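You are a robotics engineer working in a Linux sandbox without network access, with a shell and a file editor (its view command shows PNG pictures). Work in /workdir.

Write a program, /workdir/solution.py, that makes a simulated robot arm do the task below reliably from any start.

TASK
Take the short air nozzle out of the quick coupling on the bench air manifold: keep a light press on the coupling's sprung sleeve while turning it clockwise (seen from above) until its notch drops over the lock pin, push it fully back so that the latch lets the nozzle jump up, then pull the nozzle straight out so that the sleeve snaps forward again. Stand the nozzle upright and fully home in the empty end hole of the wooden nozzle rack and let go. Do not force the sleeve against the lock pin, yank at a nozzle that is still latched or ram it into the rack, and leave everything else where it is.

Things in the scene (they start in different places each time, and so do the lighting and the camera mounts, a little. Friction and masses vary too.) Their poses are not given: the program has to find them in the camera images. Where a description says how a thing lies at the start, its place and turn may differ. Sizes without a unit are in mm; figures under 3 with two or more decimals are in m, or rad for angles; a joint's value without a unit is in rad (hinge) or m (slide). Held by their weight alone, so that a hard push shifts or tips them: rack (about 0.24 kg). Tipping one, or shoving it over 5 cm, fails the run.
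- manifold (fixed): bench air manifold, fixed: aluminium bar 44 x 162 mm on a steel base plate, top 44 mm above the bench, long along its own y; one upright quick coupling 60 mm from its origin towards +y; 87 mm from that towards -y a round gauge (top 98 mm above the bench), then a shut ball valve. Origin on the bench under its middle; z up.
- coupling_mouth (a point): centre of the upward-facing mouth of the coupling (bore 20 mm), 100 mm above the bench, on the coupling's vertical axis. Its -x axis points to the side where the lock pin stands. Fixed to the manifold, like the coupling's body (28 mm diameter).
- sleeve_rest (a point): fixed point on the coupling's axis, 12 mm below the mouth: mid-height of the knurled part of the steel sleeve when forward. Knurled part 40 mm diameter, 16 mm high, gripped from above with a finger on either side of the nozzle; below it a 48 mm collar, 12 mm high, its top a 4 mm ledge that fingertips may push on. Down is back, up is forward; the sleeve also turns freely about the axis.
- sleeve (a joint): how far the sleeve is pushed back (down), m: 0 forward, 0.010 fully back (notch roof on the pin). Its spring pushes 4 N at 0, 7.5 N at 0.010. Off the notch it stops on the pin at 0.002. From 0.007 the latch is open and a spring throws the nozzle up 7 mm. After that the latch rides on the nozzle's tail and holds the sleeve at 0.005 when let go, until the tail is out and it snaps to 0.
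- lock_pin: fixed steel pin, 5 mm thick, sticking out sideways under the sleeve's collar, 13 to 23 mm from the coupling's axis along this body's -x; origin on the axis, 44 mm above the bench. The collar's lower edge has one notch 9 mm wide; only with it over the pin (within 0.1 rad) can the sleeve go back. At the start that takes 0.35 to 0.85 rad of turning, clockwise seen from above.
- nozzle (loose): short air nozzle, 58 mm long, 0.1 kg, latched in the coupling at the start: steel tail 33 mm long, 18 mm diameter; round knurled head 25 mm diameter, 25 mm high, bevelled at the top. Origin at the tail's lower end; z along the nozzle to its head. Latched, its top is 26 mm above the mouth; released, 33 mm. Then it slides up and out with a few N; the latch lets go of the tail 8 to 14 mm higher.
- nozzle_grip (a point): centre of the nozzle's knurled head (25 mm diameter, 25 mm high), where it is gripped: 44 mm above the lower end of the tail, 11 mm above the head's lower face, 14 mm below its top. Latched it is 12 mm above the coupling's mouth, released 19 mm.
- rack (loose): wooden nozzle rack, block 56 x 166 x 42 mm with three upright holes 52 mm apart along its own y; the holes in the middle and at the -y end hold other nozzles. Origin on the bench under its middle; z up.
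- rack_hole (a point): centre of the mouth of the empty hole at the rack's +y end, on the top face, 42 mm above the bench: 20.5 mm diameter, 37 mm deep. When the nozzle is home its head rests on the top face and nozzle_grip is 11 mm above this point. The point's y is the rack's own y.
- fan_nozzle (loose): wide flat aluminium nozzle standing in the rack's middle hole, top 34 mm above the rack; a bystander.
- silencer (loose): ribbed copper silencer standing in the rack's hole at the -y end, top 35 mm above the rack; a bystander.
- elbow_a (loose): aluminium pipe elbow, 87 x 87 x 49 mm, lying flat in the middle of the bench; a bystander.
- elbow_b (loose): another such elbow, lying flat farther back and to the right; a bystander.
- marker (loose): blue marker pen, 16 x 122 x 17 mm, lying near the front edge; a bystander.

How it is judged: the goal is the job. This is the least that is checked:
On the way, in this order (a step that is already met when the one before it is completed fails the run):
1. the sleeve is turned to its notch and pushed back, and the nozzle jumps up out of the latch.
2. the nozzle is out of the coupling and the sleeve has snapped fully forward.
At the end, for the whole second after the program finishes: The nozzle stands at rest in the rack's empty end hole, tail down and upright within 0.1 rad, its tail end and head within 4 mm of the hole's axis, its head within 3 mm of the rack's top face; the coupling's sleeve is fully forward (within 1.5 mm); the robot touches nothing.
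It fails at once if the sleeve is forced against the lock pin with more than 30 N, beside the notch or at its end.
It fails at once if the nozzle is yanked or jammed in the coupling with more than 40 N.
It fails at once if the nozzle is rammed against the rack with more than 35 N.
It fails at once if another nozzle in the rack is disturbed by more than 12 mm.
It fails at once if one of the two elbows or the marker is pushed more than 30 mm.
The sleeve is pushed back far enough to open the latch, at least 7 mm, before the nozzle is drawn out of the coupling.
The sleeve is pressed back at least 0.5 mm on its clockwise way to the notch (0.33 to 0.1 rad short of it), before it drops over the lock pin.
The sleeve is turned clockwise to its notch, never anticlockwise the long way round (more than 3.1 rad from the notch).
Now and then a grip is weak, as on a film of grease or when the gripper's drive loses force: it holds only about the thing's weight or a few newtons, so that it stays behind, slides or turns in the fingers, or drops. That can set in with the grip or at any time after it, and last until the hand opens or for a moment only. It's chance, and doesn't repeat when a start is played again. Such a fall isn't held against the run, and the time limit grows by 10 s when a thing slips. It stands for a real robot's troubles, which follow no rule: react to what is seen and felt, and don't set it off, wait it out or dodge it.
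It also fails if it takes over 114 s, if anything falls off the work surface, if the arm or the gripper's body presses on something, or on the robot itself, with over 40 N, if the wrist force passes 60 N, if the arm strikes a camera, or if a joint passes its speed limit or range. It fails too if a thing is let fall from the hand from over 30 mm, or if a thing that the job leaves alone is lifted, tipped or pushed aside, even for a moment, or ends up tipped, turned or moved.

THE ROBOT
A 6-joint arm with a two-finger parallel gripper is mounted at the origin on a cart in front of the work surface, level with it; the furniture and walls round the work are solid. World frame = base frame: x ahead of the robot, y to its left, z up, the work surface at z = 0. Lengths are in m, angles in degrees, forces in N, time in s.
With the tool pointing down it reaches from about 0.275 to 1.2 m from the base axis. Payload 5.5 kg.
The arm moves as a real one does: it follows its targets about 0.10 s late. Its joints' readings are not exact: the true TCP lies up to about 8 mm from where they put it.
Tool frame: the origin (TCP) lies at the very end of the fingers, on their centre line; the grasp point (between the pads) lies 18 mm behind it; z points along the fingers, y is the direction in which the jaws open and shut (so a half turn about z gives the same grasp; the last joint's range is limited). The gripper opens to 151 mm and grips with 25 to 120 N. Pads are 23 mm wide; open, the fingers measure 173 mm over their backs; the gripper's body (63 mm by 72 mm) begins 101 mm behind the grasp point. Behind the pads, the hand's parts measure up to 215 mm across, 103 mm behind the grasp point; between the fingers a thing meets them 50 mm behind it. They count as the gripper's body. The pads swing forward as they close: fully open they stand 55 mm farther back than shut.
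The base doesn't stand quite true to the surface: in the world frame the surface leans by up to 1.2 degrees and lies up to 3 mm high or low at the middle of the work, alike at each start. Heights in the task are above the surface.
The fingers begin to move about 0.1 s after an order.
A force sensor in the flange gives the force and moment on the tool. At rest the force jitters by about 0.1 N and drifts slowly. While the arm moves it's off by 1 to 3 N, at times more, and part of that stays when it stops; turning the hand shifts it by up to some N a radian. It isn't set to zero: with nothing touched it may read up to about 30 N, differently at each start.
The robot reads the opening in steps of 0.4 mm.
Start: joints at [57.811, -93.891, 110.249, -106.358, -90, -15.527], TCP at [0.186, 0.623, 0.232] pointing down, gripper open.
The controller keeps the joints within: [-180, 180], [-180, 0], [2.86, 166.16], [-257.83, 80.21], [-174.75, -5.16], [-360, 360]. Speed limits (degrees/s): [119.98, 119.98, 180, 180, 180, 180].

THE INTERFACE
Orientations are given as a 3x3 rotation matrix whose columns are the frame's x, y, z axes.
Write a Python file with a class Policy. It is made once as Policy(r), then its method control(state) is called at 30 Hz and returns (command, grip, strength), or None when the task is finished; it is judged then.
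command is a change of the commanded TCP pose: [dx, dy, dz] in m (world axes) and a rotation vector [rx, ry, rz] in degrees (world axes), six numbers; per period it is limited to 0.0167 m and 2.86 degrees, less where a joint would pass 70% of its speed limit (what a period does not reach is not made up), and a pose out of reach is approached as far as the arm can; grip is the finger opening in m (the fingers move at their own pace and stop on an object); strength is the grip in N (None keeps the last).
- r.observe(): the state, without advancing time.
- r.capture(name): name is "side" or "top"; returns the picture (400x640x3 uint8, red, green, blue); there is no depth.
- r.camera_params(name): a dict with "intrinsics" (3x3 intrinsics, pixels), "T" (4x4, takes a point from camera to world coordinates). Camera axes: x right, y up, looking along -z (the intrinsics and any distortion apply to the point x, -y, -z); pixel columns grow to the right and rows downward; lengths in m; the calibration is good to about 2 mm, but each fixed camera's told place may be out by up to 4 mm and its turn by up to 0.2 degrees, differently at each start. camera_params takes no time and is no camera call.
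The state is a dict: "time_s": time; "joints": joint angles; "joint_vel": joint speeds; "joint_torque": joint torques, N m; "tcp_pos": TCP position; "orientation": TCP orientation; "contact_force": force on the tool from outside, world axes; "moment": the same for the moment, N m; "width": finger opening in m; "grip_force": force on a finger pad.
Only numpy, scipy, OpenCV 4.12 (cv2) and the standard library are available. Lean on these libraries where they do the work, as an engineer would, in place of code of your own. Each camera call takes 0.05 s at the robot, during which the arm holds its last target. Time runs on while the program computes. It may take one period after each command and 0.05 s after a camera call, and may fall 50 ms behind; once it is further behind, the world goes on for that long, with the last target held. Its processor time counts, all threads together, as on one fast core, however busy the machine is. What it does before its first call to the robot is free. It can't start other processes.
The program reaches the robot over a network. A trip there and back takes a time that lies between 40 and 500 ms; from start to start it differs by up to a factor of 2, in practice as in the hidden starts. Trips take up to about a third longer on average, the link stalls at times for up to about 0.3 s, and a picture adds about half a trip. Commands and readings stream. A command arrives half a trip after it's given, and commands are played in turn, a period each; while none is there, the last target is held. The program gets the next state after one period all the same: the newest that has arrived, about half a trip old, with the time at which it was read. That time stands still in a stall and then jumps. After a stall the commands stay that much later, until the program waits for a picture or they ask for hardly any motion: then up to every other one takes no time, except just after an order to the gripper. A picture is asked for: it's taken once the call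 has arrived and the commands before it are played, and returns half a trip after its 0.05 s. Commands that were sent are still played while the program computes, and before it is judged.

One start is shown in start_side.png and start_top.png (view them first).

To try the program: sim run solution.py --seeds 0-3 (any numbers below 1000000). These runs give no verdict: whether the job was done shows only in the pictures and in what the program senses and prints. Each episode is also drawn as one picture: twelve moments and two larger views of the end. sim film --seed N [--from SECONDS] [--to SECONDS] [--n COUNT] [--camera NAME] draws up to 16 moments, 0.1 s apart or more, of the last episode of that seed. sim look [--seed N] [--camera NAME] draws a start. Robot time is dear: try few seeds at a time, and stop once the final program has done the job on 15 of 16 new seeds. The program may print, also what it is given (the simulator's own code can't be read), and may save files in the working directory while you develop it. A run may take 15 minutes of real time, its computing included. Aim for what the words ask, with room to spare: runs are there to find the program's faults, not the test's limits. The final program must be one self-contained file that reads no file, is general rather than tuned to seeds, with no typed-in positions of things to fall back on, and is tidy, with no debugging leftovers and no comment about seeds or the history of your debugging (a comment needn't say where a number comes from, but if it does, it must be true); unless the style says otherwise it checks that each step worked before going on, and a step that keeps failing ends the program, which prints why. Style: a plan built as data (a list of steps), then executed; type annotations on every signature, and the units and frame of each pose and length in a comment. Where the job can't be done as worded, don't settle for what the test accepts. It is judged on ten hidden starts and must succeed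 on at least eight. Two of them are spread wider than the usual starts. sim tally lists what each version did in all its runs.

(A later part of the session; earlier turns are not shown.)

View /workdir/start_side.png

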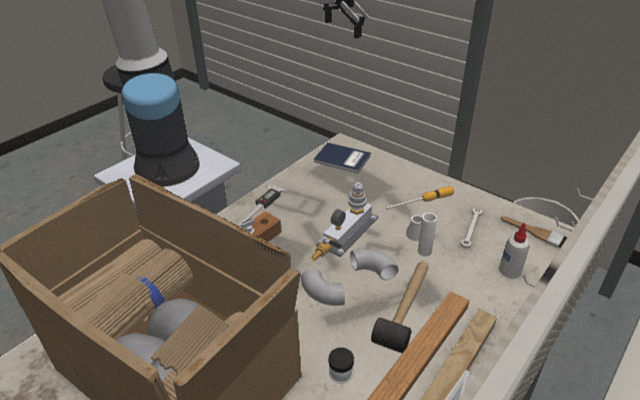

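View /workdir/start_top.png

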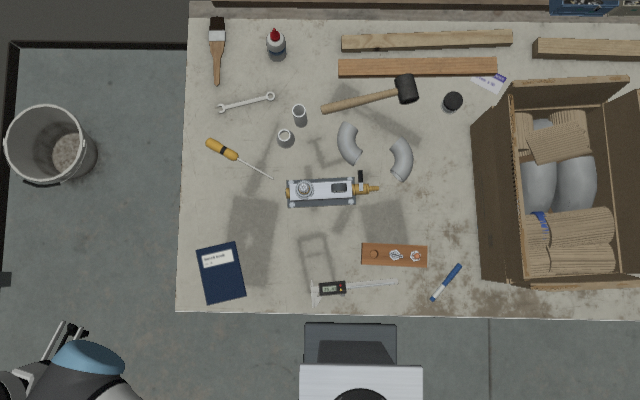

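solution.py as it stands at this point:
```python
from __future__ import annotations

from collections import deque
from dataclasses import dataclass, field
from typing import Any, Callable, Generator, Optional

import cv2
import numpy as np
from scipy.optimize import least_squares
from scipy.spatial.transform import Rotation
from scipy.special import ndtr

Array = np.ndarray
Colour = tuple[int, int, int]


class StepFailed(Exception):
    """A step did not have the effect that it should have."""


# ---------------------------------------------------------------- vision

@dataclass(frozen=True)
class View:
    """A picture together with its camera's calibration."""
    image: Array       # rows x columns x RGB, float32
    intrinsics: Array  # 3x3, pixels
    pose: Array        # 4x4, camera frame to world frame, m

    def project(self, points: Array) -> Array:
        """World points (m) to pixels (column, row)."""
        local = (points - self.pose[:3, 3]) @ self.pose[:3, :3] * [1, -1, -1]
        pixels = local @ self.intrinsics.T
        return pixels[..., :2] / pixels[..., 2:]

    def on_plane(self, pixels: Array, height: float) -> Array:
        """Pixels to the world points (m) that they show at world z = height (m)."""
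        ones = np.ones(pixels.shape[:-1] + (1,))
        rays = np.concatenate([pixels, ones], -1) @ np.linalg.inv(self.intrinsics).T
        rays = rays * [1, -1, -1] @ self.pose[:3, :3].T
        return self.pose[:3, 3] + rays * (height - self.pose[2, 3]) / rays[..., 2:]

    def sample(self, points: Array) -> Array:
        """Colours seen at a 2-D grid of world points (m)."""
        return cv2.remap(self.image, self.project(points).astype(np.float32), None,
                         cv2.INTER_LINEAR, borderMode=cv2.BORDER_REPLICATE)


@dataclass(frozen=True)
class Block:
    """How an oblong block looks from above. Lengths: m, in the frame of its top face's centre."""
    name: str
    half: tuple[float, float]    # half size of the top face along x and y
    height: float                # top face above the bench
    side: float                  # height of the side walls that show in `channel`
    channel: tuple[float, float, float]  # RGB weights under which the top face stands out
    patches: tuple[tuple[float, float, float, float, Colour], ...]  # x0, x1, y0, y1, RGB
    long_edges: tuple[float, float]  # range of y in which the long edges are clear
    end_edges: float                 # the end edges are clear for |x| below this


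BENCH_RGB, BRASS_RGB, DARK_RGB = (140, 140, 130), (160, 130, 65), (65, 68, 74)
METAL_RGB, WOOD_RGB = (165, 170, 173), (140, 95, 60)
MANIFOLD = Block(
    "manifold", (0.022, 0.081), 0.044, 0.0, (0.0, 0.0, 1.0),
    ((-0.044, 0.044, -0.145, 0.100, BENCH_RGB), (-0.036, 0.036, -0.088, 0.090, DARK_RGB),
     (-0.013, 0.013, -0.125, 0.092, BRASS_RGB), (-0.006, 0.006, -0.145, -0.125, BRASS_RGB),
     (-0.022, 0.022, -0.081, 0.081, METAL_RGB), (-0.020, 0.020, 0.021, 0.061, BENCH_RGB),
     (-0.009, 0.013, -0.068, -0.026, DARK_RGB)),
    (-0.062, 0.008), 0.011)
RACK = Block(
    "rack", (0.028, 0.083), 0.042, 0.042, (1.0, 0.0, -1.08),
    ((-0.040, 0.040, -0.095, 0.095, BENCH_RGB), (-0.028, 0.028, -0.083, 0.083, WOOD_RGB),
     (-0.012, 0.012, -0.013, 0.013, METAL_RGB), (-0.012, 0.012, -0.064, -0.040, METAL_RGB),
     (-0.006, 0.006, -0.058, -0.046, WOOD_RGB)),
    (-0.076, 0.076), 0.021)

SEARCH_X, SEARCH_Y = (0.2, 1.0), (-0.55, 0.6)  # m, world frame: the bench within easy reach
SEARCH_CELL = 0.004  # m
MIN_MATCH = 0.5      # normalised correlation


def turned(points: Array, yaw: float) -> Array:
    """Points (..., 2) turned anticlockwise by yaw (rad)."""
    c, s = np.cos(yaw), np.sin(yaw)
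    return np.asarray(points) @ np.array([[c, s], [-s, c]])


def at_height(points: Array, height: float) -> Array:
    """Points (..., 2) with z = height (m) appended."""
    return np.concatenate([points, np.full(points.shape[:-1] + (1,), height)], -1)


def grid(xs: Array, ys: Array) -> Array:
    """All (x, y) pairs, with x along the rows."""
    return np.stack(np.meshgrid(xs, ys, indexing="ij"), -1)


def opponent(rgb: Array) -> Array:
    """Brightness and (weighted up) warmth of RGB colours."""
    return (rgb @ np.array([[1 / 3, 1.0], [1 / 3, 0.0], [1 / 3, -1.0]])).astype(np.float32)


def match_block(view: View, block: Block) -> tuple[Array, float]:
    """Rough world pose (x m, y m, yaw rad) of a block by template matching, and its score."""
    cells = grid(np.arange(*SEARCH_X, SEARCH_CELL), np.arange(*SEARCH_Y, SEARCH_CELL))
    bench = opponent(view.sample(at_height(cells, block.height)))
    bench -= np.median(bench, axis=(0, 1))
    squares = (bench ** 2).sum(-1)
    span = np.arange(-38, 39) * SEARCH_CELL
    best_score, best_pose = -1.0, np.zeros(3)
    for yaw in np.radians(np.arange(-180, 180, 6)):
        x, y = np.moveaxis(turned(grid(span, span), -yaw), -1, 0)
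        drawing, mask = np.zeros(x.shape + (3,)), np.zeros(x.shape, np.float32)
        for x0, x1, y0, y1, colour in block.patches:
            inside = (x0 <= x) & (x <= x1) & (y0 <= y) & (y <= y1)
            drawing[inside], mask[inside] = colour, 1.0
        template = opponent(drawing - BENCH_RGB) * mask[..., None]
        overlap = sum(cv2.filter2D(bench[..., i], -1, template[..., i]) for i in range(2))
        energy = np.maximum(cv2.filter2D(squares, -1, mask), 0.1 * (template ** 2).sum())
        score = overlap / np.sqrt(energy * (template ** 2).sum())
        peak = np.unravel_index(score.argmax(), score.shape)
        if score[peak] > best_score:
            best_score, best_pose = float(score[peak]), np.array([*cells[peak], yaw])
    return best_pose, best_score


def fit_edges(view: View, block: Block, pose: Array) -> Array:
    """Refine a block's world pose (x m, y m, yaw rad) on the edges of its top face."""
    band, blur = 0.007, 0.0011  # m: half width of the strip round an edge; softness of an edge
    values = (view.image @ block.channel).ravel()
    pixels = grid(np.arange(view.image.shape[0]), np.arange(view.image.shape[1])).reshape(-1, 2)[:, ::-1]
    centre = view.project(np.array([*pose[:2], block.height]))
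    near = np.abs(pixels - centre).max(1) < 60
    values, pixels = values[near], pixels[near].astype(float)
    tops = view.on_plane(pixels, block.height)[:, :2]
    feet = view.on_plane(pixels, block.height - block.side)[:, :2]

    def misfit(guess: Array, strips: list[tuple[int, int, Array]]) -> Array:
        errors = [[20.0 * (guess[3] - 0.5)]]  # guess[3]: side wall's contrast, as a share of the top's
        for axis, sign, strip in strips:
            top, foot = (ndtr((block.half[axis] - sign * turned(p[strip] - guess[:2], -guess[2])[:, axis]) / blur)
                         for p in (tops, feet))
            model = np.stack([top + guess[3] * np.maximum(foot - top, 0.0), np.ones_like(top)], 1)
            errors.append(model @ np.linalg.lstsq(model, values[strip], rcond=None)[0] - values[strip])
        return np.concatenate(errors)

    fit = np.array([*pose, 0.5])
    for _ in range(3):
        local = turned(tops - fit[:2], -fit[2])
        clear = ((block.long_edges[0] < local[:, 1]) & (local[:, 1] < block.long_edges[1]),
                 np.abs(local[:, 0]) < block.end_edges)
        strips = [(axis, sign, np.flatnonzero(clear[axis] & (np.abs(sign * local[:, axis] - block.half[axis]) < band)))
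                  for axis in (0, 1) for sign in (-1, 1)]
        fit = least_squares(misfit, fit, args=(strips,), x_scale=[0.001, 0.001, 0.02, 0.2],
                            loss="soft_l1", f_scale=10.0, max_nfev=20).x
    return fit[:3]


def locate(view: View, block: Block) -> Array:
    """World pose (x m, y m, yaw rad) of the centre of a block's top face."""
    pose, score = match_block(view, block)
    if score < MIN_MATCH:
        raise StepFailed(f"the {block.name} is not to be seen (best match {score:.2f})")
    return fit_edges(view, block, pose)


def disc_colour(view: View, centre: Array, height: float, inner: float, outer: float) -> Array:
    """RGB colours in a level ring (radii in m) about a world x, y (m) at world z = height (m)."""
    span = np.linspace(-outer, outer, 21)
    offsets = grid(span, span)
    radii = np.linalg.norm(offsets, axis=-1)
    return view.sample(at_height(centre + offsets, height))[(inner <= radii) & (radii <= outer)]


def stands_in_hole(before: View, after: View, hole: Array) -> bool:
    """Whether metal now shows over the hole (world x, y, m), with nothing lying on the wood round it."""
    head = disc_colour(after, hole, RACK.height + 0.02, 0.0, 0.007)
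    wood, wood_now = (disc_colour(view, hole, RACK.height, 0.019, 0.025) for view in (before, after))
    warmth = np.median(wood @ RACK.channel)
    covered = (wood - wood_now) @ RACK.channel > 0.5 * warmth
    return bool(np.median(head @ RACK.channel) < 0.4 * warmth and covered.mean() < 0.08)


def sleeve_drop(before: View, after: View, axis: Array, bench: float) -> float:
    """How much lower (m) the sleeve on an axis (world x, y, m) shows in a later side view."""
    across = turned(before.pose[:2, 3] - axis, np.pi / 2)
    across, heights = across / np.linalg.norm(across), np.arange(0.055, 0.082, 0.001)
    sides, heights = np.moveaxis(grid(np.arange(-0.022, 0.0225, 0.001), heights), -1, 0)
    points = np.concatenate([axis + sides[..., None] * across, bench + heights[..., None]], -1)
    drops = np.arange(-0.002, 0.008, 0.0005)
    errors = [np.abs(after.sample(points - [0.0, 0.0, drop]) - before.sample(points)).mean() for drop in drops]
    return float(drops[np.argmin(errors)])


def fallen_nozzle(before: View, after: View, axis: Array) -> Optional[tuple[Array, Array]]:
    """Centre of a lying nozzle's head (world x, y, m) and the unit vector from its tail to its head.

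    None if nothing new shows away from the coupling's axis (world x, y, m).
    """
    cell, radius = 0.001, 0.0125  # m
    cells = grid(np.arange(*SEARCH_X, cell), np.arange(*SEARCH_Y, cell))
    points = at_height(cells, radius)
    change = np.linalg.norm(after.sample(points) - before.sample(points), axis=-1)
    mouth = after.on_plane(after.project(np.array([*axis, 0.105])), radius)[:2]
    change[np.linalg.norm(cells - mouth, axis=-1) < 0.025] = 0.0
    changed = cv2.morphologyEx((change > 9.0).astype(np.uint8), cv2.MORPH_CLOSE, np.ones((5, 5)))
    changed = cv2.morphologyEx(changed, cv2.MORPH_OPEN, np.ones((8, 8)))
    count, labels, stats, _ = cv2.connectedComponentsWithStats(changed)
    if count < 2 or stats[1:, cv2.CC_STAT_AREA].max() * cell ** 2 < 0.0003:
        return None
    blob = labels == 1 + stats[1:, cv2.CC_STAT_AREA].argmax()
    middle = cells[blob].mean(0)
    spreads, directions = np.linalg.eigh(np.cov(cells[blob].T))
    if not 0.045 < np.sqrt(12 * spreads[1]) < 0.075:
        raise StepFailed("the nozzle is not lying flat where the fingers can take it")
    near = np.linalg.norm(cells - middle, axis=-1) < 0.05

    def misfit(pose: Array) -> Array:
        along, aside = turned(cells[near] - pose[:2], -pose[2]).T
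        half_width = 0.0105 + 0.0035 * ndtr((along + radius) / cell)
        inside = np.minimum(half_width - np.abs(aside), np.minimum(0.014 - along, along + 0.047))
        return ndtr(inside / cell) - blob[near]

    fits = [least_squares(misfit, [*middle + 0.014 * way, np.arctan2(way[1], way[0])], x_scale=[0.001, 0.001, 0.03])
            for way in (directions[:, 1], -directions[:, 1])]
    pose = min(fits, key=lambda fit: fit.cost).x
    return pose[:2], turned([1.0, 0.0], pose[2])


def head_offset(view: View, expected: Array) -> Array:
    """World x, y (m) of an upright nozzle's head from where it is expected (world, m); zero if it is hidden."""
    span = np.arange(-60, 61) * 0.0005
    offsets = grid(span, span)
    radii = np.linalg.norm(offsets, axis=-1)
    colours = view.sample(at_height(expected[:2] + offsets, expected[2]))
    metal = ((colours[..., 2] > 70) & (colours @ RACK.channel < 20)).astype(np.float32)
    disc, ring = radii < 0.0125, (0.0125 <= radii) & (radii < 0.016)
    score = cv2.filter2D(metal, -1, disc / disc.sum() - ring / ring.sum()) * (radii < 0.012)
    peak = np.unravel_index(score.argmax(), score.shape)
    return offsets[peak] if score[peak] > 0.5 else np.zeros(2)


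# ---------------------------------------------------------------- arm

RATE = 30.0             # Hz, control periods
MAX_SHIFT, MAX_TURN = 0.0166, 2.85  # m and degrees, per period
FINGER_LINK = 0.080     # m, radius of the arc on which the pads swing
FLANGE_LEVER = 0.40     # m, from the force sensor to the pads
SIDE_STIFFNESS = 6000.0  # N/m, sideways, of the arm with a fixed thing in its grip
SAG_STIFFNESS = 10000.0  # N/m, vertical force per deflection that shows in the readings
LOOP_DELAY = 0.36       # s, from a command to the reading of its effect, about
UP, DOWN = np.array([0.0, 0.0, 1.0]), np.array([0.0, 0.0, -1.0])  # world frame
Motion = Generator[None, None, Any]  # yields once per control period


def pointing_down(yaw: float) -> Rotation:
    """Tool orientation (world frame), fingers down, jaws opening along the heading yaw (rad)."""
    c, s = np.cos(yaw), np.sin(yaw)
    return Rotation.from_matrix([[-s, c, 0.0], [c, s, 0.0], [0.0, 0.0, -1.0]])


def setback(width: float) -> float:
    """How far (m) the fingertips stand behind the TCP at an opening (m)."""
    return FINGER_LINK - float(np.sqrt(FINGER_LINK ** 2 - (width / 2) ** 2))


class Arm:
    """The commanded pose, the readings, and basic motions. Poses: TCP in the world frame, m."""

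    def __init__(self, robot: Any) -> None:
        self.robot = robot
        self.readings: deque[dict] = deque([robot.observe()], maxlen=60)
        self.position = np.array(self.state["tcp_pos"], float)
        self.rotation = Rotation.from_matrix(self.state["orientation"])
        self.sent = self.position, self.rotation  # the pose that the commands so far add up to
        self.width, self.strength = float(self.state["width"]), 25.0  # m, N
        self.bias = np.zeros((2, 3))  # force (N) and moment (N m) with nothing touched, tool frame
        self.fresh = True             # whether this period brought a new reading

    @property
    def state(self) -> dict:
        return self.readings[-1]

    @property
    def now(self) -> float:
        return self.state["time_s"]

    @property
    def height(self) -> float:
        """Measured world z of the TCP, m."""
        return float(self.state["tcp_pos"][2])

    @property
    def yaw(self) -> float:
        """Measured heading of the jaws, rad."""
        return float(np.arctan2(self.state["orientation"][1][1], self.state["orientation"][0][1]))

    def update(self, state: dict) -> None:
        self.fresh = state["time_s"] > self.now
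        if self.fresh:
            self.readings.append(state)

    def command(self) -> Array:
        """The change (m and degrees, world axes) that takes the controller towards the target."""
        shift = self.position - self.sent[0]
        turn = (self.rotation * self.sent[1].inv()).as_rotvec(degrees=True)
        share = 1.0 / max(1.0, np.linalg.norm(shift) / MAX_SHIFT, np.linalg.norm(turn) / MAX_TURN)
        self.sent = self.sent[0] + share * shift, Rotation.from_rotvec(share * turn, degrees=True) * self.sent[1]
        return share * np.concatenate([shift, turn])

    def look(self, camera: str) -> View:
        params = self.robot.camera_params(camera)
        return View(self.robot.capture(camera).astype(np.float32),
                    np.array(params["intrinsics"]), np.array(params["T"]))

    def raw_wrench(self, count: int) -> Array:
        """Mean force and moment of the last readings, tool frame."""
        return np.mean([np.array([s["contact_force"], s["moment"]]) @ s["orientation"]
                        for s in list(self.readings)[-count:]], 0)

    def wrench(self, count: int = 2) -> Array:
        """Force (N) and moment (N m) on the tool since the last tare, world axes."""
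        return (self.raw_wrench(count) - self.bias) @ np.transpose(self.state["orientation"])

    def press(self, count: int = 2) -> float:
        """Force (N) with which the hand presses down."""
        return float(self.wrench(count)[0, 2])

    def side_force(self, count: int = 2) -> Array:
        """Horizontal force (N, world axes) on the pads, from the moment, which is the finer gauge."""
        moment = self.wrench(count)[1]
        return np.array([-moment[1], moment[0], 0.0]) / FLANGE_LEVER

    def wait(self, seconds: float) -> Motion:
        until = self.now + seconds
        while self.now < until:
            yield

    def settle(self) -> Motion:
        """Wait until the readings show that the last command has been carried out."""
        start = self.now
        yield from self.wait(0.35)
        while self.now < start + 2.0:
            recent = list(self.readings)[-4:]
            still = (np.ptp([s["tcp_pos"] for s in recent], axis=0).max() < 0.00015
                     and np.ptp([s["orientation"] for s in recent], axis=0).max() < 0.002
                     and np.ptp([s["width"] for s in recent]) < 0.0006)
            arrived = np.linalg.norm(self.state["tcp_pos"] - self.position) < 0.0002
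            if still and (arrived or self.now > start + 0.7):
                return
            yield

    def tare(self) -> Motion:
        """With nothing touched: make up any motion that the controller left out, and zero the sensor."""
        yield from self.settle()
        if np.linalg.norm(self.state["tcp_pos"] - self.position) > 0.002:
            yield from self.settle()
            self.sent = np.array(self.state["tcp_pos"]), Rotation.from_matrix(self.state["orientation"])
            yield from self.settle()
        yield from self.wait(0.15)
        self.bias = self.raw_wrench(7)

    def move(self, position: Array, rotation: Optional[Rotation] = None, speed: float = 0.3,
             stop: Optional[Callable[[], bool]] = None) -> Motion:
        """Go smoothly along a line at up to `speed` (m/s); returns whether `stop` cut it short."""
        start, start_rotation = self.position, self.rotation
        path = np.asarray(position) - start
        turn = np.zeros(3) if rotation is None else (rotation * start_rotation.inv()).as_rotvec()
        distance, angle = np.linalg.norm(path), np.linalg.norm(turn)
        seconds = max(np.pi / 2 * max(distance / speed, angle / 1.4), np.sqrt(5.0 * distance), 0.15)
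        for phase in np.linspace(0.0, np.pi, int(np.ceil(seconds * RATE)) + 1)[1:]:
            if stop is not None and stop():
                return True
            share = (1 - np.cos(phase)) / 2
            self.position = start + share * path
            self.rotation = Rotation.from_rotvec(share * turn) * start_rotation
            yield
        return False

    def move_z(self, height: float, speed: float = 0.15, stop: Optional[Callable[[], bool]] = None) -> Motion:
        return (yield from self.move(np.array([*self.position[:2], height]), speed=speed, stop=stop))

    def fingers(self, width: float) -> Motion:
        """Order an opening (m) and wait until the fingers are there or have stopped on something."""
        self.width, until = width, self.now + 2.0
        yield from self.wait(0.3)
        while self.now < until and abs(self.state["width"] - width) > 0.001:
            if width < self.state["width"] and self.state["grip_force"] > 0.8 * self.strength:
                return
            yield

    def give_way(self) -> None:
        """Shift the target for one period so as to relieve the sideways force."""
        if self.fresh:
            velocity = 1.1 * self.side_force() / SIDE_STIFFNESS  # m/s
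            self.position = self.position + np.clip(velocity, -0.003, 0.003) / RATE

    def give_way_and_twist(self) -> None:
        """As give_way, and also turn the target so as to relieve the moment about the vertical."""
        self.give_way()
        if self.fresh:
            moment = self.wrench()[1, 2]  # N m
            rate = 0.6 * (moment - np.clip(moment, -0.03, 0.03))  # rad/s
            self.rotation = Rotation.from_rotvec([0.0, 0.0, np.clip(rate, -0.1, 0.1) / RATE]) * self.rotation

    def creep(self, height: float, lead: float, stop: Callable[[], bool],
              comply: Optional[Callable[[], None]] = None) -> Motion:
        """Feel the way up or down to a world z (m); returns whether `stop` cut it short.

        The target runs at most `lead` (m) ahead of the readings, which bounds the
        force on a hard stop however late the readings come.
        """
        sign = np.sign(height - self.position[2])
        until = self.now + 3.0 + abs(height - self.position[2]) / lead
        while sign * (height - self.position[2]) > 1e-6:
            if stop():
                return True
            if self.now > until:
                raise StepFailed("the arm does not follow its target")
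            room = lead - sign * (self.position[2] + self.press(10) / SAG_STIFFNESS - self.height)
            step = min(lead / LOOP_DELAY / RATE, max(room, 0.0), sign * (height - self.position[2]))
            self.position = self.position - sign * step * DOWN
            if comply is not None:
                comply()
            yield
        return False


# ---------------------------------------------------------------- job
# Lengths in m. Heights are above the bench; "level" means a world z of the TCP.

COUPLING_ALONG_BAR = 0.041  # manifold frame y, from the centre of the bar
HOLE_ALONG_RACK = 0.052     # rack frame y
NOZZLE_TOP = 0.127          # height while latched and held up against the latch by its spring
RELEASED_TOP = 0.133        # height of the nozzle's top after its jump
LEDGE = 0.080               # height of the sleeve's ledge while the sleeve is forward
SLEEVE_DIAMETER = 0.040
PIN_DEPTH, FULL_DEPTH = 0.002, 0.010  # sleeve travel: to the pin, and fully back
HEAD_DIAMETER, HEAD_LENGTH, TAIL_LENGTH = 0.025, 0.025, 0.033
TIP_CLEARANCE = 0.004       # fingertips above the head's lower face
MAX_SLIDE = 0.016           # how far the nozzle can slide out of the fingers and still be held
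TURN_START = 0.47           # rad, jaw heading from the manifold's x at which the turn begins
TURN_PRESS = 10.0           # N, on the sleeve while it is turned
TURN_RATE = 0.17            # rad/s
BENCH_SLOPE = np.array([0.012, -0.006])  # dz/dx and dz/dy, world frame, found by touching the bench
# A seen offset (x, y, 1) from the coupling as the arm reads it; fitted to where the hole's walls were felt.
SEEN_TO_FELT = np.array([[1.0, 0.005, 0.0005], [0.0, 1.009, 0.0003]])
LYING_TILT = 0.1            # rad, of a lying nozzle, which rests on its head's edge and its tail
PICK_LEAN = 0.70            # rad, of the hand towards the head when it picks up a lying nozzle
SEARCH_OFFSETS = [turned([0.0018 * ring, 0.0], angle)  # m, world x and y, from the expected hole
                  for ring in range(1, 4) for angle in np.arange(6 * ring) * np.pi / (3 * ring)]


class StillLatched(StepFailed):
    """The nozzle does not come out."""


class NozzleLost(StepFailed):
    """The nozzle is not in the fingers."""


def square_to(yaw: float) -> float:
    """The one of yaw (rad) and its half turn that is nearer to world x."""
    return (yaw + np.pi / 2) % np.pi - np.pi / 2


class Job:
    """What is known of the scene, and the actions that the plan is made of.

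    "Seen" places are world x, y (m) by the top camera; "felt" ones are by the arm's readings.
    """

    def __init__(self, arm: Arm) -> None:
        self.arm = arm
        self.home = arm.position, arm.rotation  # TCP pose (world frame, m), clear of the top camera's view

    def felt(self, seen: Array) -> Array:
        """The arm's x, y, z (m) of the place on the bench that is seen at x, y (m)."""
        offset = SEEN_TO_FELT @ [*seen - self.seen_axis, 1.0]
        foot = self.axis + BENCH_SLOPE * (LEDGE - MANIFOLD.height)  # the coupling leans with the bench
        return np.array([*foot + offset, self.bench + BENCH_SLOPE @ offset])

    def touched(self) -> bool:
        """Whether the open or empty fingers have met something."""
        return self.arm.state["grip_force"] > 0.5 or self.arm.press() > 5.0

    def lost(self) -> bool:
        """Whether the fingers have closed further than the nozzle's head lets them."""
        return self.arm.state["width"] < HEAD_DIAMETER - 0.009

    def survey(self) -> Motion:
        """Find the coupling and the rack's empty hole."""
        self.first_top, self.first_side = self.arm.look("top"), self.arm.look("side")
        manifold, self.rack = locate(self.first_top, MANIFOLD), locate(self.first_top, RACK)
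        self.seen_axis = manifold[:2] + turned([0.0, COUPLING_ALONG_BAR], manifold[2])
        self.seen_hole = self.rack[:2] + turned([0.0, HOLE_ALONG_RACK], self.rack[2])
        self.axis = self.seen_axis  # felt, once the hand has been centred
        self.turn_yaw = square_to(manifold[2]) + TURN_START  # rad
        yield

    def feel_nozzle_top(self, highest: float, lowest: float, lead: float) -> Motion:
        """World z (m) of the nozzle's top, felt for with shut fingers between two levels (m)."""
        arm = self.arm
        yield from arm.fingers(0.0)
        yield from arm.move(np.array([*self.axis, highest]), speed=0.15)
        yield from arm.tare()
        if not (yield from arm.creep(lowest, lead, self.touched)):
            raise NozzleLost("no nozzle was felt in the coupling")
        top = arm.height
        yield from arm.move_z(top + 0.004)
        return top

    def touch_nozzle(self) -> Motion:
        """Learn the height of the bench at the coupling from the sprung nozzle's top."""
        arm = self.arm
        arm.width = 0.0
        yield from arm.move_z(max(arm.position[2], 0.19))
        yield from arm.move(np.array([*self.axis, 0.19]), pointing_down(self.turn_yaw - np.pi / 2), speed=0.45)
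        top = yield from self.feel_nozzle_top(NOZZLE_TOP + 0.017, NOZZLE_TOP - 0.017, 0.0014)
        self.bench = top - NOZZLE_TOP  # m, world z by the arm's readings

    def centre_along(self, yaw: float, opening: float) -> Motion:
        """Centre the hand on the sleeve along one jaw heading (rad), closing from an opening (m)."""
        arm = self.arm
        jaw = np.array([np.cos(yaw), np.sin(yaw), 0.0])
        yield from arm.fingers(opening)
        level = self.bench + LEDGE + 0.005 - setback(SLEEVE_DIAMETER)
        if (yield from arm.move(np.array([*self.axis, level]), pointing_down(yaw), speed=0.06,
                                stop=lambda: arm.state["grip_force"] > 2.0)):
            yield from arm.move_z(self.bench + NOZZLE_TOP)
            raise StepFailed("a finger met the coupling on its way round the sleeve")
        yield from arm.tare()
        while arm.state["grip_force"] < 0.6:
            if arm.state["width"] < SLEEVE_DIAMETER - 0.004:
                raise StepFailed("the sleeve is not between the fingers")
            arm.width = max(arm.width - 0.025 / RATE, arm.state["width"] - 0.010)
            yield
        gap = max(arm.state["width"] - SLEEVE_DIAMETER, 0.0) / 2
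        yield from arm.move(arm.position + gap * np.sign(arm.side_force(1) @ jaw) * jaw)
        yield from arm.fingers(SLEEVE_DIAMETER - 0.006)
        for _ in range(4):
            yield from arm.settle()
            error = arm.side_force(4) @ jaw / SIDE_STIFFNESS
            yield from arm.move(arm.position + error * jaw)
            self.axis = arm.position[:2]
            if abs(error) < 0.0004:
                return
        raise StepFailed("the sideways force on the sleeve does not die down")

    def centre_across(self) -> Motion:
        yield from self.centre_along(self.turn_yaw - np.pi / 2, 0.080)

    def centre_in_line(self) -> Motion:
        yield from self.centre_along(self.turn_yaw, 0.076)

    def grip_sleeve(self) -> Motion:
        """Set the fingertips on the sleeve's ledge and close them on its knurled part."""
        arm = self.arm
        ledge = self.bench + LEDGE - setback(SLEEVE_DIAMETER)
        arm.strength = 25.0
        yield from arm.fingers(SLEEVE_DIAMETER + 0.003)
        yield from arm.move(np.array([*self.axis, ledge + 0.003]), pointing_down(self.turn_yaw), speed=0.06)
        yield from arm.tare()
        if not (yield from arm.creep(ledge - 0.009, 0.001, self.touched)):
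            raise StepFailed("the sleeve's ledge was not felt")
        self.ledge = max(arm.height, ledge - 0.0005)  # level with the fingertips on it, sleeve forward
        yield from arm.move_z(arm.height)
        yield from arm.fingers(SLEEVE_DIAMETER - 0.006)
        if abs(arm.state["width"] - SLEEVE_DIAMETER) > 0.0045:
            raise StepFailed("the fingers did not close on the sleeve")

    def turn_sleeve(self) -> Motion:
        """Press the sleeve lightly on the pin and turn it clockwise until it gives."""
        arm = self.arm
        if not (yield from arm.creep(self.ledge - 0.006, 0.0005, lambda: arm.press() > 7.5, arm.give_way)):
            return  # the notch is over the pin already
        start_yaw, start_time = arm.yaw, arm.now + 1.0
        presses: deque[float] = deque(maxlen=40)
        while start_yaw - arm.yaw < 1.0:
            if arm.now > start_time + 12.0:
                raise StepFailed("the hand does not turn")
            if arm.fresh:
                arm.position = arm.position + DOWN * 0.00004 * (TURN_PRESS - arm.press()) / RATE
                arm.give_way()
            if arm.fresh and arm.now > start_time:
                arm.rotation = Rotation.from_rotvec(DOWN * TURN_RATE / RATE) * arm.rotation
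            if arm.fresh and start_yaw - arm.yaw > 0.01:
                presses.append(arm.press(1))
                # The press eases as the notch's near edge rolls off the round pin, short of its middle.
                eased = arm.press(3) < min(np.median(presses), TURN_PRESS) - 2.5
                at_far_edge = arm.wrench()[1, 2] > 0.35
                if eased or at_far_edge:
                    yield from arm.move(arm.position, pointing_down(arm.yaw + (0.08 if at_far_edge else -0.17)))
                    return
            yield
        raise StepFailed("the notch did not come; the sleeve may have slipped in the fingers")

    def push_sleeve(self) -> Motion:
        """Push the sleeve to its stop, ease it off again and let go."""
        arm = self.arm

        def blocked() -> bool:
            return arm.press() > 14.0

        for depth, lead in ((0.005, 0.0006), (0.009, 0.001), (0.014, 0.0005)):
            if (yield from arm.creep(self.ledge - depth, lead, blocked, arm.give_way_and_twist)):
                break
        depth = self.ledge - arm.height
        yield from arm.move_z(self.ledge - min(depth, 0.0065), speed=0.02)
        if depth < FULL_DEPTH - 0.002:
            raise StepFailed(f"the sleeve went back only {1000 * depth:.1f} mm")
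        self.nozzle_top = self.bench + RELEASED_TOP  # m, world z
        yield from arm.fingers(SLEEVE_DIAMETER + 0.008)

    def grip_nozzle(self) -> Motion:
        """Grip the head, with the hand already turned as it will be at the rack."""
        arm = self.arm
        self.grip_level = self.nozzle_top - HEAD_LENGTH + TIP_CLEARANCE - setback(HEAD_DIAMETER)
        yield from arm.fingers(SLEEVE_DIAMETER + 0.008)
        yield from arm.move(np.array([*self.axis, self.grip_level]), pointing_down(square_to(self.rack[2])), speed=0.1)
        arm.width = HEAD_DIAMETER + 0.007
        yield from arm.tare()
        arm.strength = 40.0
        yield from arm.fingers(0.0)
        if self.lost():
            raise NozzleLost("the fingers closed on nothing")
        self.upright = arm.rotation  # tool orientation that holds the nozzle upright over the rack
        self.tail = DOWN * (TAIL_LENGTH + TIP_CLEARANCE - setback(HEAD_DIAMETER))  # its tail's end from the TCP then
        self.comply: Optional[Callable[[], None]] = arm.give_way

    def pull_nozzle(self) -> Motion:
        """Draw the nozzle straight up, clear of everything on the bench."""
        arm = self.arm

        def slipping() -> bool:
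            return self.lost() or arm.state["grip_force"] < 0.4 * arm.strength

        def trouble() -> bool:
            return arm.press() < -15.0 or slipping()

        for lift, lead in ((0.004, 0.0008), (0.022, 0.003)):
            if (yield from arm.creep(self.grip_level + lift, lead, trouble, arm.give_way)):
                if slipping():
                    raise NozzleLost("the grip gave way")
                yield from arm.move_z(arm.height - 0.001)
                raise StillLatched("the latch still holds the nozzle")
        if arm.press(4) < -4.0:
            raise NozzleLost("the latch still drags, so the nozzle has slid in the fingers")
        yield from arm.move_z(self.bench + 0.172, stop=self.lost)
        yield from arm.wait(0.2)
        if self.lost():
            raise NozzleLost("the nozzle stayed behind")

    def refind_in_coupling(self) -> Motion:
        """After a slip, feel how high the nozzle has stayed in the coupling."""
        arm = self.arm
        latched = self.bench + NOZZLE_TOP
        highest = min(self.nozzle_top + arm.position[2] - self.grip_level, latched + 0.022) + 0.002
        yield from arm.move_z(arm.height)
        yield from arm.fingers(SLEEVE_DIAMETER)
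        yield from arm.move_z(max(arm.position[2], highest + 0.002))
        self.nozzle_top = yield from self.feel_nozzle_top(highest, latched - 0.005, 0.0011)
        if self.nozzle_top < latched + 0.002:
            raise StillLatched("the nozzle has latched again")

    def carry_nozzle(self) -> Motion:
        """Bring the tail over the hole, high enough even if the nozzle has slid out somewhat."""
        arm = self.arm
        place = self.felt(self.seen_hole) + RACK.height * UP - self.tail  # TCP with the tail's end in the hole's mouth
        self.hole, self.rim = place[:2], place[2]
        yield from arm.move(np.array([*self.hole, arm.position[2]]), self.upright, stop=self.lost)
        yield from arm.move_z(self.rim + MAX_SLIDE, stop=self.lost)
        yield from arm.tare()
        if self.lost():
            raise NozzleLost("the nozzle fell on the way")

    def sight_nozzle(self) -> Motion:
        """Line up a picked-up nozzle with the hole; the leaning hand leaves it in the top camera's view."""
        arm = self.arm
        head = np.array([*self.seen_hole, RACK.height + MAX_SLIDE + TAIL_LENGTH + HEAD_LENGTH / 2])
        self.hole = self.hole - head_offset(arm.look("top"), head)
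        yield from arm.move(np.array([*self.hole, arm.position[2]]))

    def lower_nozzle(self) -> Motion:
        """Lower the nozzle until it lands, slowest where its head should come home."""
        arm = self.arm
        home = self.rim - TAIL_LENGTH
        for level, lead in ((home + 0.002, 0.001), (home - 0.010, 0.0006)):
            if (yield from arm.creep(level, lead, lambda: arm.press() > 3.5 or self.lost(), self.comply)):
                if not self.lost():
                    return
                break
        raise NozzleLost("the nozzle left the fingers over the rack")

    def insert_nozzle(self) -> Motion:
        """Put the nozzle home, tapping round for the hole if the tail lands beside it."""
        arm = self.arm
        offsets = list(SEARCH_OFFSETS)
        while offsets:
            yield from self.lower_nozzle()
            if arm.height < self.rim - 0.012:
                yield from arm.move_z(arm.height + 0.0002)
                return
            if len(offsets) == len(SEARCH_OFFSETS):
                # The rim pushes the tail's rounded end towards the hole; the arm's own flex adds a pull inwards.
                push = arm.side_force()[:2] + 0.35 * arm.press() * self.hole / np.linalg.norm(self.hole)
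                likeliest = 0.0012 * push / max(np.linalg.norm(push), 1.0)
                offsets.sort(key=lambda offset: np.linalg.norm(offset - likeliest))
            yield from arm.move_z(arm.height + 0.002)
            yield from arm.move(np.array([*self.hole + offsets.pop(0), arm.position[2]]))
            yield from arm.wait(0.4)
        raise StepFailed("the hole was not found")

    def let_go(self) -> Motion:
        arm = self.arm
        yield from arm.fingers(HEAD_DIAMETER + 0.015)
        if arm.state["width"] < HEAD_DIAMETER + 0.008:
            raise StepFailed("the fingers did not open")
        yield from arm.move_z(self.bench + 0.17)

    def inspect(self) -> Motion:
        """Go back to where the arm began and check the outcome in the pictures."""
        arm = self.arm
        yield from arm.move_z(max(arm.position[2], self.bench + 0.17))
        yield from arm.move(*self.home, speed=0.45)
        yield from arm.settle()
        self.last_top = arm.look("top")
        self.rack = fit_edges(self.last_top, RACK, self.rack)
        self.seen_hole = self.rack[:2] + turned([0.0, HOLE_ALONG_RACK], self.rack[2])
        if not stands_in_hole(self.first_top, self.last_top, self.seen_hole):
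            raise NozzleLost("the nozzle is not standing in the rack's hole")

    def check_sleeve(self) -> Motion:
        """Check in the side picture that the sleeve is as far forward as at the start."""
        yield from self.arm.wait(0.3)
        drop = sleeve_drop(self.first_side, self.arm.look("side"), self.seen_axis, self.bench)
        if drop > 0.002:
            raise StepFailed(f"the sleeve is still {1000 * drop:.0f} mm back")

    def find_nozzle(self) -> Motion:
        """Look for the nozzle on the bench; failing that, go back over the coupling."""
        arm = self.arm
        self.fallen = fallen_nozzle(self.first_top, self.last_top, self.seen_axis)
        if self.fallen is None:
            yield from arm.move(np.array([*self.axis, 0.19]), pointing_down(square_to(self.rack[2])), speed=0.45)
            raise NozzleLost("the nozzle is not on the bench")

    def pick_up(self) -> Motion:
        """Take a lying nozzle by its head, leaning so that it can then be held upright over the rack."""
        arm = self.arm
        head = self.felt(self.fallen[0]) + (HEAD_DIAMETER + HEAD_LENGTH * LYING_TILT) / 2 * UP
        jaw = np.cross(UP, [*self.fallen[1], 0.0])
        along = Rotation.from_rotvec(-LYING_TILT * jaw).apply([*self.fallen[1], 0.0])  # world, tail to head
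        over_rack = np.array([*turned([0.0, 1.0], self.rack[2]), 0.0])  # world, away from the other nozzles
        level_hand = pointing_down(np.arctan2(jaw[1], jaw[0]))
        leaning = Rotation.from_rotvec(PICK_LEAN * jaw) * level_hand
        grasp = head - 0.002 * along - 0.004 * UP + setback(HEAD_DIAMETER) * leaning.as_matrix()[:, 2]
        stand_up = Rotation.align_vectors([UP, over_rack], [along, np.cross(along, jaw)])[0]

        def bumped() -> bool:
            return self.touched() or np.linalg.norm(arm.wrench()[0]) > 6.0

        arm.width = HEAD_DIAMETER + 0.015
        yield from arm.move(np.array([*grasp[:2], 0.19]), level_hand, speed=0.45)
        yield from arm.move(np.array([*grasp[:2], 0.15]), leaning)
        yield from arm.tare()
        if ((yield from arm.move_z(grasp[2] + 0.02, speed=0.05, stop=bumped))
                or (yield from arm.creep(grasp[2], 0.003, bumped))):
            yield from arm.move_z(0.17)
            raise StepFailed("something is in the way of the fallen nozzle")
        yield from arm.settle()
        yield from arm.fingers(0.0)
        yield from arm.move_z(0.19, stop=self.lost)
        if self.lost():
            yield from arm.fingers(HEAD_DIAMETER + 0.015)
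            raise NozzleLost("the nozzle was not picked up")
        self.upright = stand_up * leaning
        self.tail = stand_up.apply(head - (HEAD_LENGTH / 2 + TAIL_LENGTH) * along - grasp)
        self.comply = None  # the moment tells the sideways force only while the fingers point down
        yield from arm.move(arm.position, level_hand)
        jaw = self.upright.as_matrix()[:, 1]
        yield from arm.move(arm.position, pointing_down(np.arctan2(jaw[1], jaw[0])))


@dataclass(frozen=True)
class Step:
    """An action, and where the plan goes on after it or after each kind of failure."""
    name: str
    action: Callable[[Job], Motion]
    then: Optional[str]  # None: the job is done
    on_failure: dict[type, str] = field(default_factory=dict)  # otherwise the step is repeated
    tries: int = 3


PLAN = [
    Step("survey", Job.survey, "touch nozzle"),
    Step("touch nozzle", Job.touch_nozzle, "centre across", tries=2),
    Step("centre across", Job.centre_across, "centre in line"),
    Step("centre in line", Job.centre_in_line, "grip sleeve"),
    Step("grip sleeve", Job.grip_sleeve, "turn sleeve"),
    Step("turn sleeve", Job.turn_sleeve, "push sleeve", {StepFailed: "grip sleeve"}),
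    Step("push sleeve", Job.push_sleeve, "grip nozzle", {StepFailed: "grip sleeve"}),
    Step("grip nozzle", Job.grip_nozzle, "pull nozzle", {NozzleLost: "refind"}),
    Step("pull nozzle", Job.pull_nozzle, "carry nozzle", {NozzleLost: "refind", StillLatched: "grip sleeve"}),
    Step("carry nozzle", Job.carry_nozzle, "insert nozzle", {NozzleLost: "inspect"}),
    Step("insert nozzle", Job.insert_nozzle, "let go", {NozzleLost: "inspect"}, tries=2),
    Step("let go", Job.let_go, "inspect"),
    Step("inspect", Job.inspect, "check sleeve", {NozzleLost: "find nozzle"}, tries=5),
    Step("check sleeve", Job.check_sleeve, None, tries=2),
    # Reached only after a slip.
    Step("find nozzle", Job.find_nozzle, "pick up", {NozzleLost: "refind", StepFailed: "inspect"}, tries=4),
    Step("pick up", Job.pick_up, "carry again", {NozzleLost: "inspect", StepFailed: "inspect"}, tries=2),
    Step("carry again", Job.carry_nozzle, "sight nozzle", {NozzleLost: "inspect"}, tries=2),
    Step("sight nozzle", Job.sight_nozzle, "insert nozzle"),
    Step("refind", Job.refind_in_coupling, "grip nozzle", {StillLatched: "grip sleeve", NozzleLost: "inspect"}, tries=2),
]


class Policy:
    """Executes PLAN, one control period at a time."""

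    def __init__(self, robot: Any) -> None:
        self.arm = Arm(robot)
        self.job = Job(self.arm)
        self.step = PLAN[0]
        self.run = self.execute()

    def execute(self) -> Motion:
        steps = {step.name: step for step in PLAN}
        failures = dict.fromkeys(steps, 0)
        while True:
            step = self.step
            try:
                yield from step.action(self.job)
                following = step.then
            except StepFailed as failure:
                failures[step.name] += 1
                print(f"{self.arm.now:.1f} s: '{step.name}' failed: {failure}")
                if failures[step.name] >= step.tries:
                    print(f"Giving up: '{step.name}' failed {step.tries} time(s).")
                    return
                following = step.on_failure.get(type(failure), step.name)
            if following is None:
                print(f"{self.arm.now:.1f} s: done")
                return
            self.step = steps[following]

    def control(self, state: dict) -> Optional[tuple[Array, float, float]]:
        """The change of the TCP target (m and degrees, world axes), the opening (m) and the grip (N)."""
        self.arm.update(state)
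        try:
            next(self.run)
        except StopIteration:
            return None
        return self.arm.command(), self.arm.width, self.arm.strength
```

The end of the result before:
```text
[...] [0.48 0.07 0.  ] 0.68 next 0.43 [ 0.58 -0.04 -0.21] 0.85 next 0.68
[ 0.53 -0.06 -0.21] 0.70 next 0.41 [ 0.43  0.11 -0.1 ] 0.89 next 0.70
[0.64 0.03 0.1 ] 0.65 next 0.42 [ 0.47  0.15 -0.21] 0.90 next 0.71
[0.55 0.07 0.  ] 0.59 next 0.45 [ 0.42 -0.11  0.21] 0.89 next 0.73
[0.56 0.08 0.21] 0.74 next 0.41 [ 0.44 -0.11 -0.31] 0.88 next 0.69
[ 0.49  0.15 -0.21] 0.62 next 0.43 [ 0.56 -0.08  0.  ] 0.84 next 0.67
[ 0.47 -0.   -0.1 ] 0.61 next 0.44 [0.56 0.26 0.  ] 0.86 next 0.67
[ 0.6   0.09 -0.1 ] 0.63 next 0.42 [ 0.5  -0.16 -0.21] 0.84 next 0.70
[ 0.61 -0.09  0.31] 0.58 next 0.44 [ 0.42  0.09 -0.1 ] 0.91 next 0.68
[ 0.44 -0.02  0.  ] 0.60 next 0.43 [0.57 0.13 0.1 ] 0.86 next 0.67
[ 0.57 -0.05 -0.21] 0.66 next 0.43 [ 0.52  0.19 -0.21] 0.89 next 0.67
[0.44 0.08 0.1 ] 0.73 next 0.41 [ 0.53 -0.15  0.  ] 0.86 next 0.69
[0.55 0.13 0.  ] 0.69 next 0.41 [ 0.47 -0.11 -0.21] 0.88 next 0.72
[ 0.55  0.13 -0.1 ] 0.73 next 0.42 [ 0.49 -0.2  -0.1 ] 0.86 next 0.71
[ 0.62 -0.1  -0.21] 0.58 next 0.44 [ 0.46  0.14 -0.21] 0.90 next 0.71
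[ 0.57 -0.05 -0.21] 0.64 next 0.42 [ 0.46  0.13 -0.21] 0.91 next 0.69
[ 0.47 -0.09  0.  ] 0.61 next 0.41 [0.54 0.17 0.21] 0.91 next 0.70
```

```bash
cd /workdir; python3 - <<'E'
import re
def rep(s,a,b):
    assert s.count(a)==1,a
    return s.replace(a,b)
a=open('arm.py').read(); a=re.sub(r'\bheight\b','level',a)
a=rep(a,"        self.position = np.array(self.state[\"tcp_pos\"], float)\n        self.rotation = Rotation.from_matrix(self.state[\"orientation\"])","        self.position = np.array(self.state[\"tcp_pos\"], float)           # target, world frame, m\n        self.rotation = Rotation.from_matrix(self.state[\"orientation\"])  # target, world frame")
a=rep(a,'''-> Motion:
        return (yield from self.move(''','''-> Motion:
        """As move, straight up or down to a world z (m)."""
        return (yield from self.move(''')
open('arm.py','w').write(a)
s=open('job.py').read(); s=s.replace('arm.height','arm.level')
s=rep(s,'"let go", {NozzleLost: "inspect"}, tries=2)','"let go", {NozzleLost: "let go"})')
s=rep(s,'''"grip nozzle", {StillLatched: "grip sleeve", NozzleLost: "inspect"}, tries=2),''','''"grip nozzle", {StillLatched: "grip sleeve", NozzleLost: "inspect"}),''')
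s=rep(s,"and the level one across it","and the horizontal one across it")
s=rep(s,"along a level direction","along a horizontal direction")
s=rep(s,'''    def centre_across(self) -> Motion:
''','''    def centre_across(self) -> Motion:
        """Centre the hand at right angles to the heading at which the turn begins."""
''')
s=rep(s,'''    def centre_in_line(self) -> Motion:
''','''    def centre_in_line(self) -> Motion:
        """Centre the hand along the heading at which the turn begins."""
''')
s=rep(s,"for depth, lead in ((0.005, 0.0006), (0.009, 0.001), (0.014, 0.0005)):","for depth, lead in ((0.005, 0.0006), (0.009, 0.001), (0.014, 0.0005)):  # m; slow where the pin may be met")
s=rep(s,"for lift, lead in ((0.004, 0.0008), (0.022, 0.003)):","for lift, lead in ((0.004, 0.0008), (0.022, 0.003)):  # m; slow until it is clear that the latch is open")
open('job.py','w').write(s)
v=open('vis.py').read()
v=rep(v,"MIN_MATCH = 0.4      # normalised correlation\n","")
v=rep(v,"score < MIN_MATCH","score < block.min_match")
v=rep(v,"    end_edges: float                 # the end edges are clear for |x| below this\n","    end_edges: float                 # the end edges are clear for |x| below this\n    min_match: float                 # normalised correlation that the patches must reach\n")
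v=rep(v,"0.008), 0.011)","0.008), 0.011, 0.47)");v=rep(v,"0.076), 0.021)","0.076), 0.021, 0.75)")
open('vis.py','w').write(v)
E
cat vis.py arm.py job.py > solution.py; awk 'length>120' solution.py; sed -n '/def touch_nozzle/,/def grip_nozzle/p' solution.py; sim run solution.py --seeds 100-107
```

```text
    def touch_nozzle(self) -> Motion:
        """Learn the height of the bench at the coupling from the sprung nozzle's top."""
        arm = self.arm
        arm.width = 0.0
        yield from arm.move_z(max(arm.position[2], SAFE_LEVEL))
        yield from arm.move(np.array([*self.axis, SAFE_LEVEL]), pointing_down(self.turn_yaw - np.pi / 2), speed=0.45)
        top = yield from self.feel_nozzle_top(NOZZLE_TOP + 0.017, NOZZLE_TOP - 0.017, 0.0014)
        self.bench = top - NOZZLE_TOP

    def centre_along(self, yaw: float) -> Motion:
        """Centre the hand on the sleeve along one jaw heading (rad)."""
        arm = self.arm
        jaw = np.array([np.cos(yaw), np.sin(yaw), 0.0])
        yield from arm.fingers(2 * SLEEVE_DIAMETER)
        level = self.bench + LEDGE + 0.005 - setback(SLEEVE_DIAMETER)
        if (yield from arm.move(np.array([*self.axis, level]), pointing_down(yaw), speed=0.06,
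                                stop=lambda: arm.state["grip_force"] > 2.0)):
            yield from arm.move_z(self.bench + NOZZLE_TOP)
            raise StepFailed("a finger met the coupling on its way round the sleeve")
        yield from arm.tare()
        while arm.state["grip_force"] < 0.6:
            if arm.state["width"] < SLEEVE_DIAMETER - 0.004:
                raise StepFailed("the sleeve is not between the fingers")
            arm.width = max(arm.width - 0.025 / RATE, arm.state["width"] - 0.010)
            yield
        gap = max(arm.state["width"] - SLEEVE_DIAMETER, 0.0) / 2
        yield from arm.move(arm.position + gap * np.sign(arm.side_force(1) @ jaw) * jaw)
        yield from arm.fingers(SLEEVE_DIAMETER - 0.006)
        for _ in range(4):
            yield from arm.settle()
            error = arm.side_force(4) @ jaw / SIDE_STIFFNESS
            yield from arm.move(arm.position + error * jaw)
            self.axis = arm.position[:2]
            if abs(error) < 0.0004:
                return
        raise StepFailed("the sideways force on the sleeve does not die down")

    def centre_across(self) -> Motion:
        """Centre the hand at right angles to the heading at which the turn begins."""
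        yield from self.centre_along(self.turn_yaw - np.pi / 2)

    def centre_in_line(self) -> Motion:
        """Centre the hand along the heading at which the turn begins."""
        yield from self.centre_along(self.turn_yaw)

    def grip_sleeve(self) -> Motion:
        """Set the fingertips on the sleeve's ledge and close them on its knurled part."""
        arm = self.arm
        ledge = self.bench + LEDGE - setback(SLEEVE_DIAMETER)
        arm.strength = 25.0
        yield from arm.fingers(SLEEVE_DIAMETER + 0.003)
        yield from arm.move(np.array([*self.axis, ledge + 0.003]), pointing_down(self.turn_yaw), speed=0.06)
        yield from arm.tare()
        if not (yield from arm.creep(ledge - 0.009, 0.001, self.touched)):
            raise StepFailed("the sleeve's ledge was not felt")
        self.ledge = max(arm.level, ledge - 0.0005)  # friction can keep the sleeve a little back
        yield from arm.move_z(arm.level)
        yield from arm.fingers(SLEEVE_DIAMETER - 0.006)
        if abs(arm.state["width"] - SLEEVE_DIAMETER) > 0.0045:
            raise StepFailed("the fingers did not close on the sleeve")

    def turn_sleeve(self) -> Motion:
        """Press the sleeve lightly on the pin and turn it clockwise until it gives."""
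        arm = self.arm
        if not (yield from arm.creep(self.ledge - 0.006, 0.0005, lambda: arm.press() > 7.5, arm.give_way)):
            return  # the notch is over the pin already
        start_yaw, start_time = arm.yaw, arm.now + 1.0
        loads: deque[Array] = deque(maxlen=40)  # recent press (N) and moment about the vertical (N m)
        while start_yaw - arm.yaw < 1.0:
            if arm.now > start_time + 12.0:
                raise StepFailed("the hand does not turn")
            if arm.fresh:
                arm.position = arm.position + DOWN * 0.00004 * (TURN_PRESS - arm.press()) / RATE
                arm.give_way()
            if arm.fresh and arm.now > start_time:
                arm.rotation = Rotation.from_rotvec(DOWN * TURN_RATE / RATE) * arm.rotation
            if arm.fresh and start_yaw - arm.yaw > 0.01:
                loads.append(arm.wrench(1)[:, 2])
                usual_press, usual_moment = np.median(loads, axis=0)
                # The press eases as the notch's near edge rolls off the round pin, short of its middle.
                eased = arm.press(3) < min(usual_press, TURN_PRESS) - 2.5
                at_far_edge = arm.wrench()[1, 2] > min(usual_moment + 0.15, 0.4)
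                if eased or at_far_edge:
                    yield from arm.move(arm.position, pointing_down(arm.yaw + (0.08 if at_far_edge else -0.17)))
                    return
            yield
        raise StepFailed("the notch did not come; the sleeve may have slipped in the fingers")

    def push_sleeve(self) -> Motion:
        """Push the sleeve to its stop, ease it off again and let go."""
        arm = self.arm

        def blocked() -> bool:
            return arm.press() > 14.0

        for depth, lead in ((0.005, 0.0006), (0.009, 0.001), (0.014, 0.0005)):  # m; slow where the pin may be met
            if (yield from arm.creep(self.ledge - depth, lead, blocked, arm.give_way_and_twist)):
                break
        depth = self.ledge - arm.level
        yield from arm.move_z(self.ledge - min(depth, 0.0065), speed=0.02)
        if depth < FULL_DEPTH - 0.002:
            raise StepFailed(f"the sleeve went back only {1000 * depth:.1f} mm")
        self.nozzle_top = self.bench + RELEASED_TOP
        yield from arm.fingers(SLEEVE_DIAMETER + 0.008)

    def grip_nozzle(self) -> Motion:
seed 100: ran (82.45 s, 1.06 s of it while the program computed)
  peaks (forces smoothed over 0.04 s; joint_speed as a share of its limit): {'wrist_N': 18.48, 'joint_speed': 0.55}
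  printed:
    43.1 s: 'pull nozzle' failed: the grip gave way
    80.6 s: done
seed 101: ran (92.98 s, 1.01 s of it while the program computed)
  peaks (forces smoothed over 0.04 s; joint_speed as a share of its limit): {'wrist_N': 21.44, 'joint_speed': 0.54}
  printed:
    37.7 s: 'push sleeve' failed: the sleeve went back only 3.6 mm
    91.0 s: done
seed 102: ran (80.25 s, 1.02 s of it while the program computed)
  peaks (forces smoothed over 0.04 s; joint_speed as a share of its limit): {'wrist_N': 20.9, 'joint_speed': 0.47}
  printed:
    78.3 s: done
seed 103: ran (68.96 s, 1.03 s of it while the program computed)
  peaks (forces smoothed over 0.04 s; joint_speed as a share of its limit): {'wrist_N': 19.8, 'joint_speed': 0.49}
  printed:
    67.2 s: done
seed 104: ran (81.28 s, 1.02 s of it while the program computed)
  peaks (forces smoothed over 0.04 s; joint_speed as a share of its limit): {'wrist_N': 19.42, 'joint_speed': 0.5}
  printed:
    79.3 s: done
seed 105: ran (89.26 s, 1.12 s of it while the program computed)
  peaks (forces smoothed over 0.04 s; joint_speed as a share of its limit): {'wrist_N': 20.87, 'joint_speed': 0.48}
  printed:
    87.2 s: done
seed 106: ran (84.49 s, 0.92 s of it while the program computed)
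  peaks (forces smoothed over 0.04 s; joint_speed as a share of its limit): {'wrist_N': 18.77, 'joint_speed': 0.46}
  printed:
    38.3 s: 'pull nozzle' failed: the grip gave way
    46.0 s: 'pull nozzle' failed: the grip gave way
    82.7 s: done
seed 107: ran (82.33 s, 0.99 s of it while the program computed)
  peaks (forces smoothed over 0.04 s; joint_speed as a share of its limit): {'wrist_N': 20.62, 'joint_speed': 0.45}
  printed:
    80.4 s: done
seed 100 drawn, picture: /workdir/pics/film_40_100.png
seed 101 drawn, picture: /workdir/pics/film_40_101.png
seed 102 drawn, picture: /workdir/pics/film_40_102.png
seed 103 drawn, picture: /workdir/pics/film_40_103.png
seed 104 drawn, picture: /workdir/pics/film_40_104.png
seed 105 drawn, picture: /workdir/pics/film_40_105.png
seed 106 drawn, picture: /workdir/pics/film_40_106.png
seed 107 drawn, picture: /workdir/pics/film_40_107.png
8 run
```

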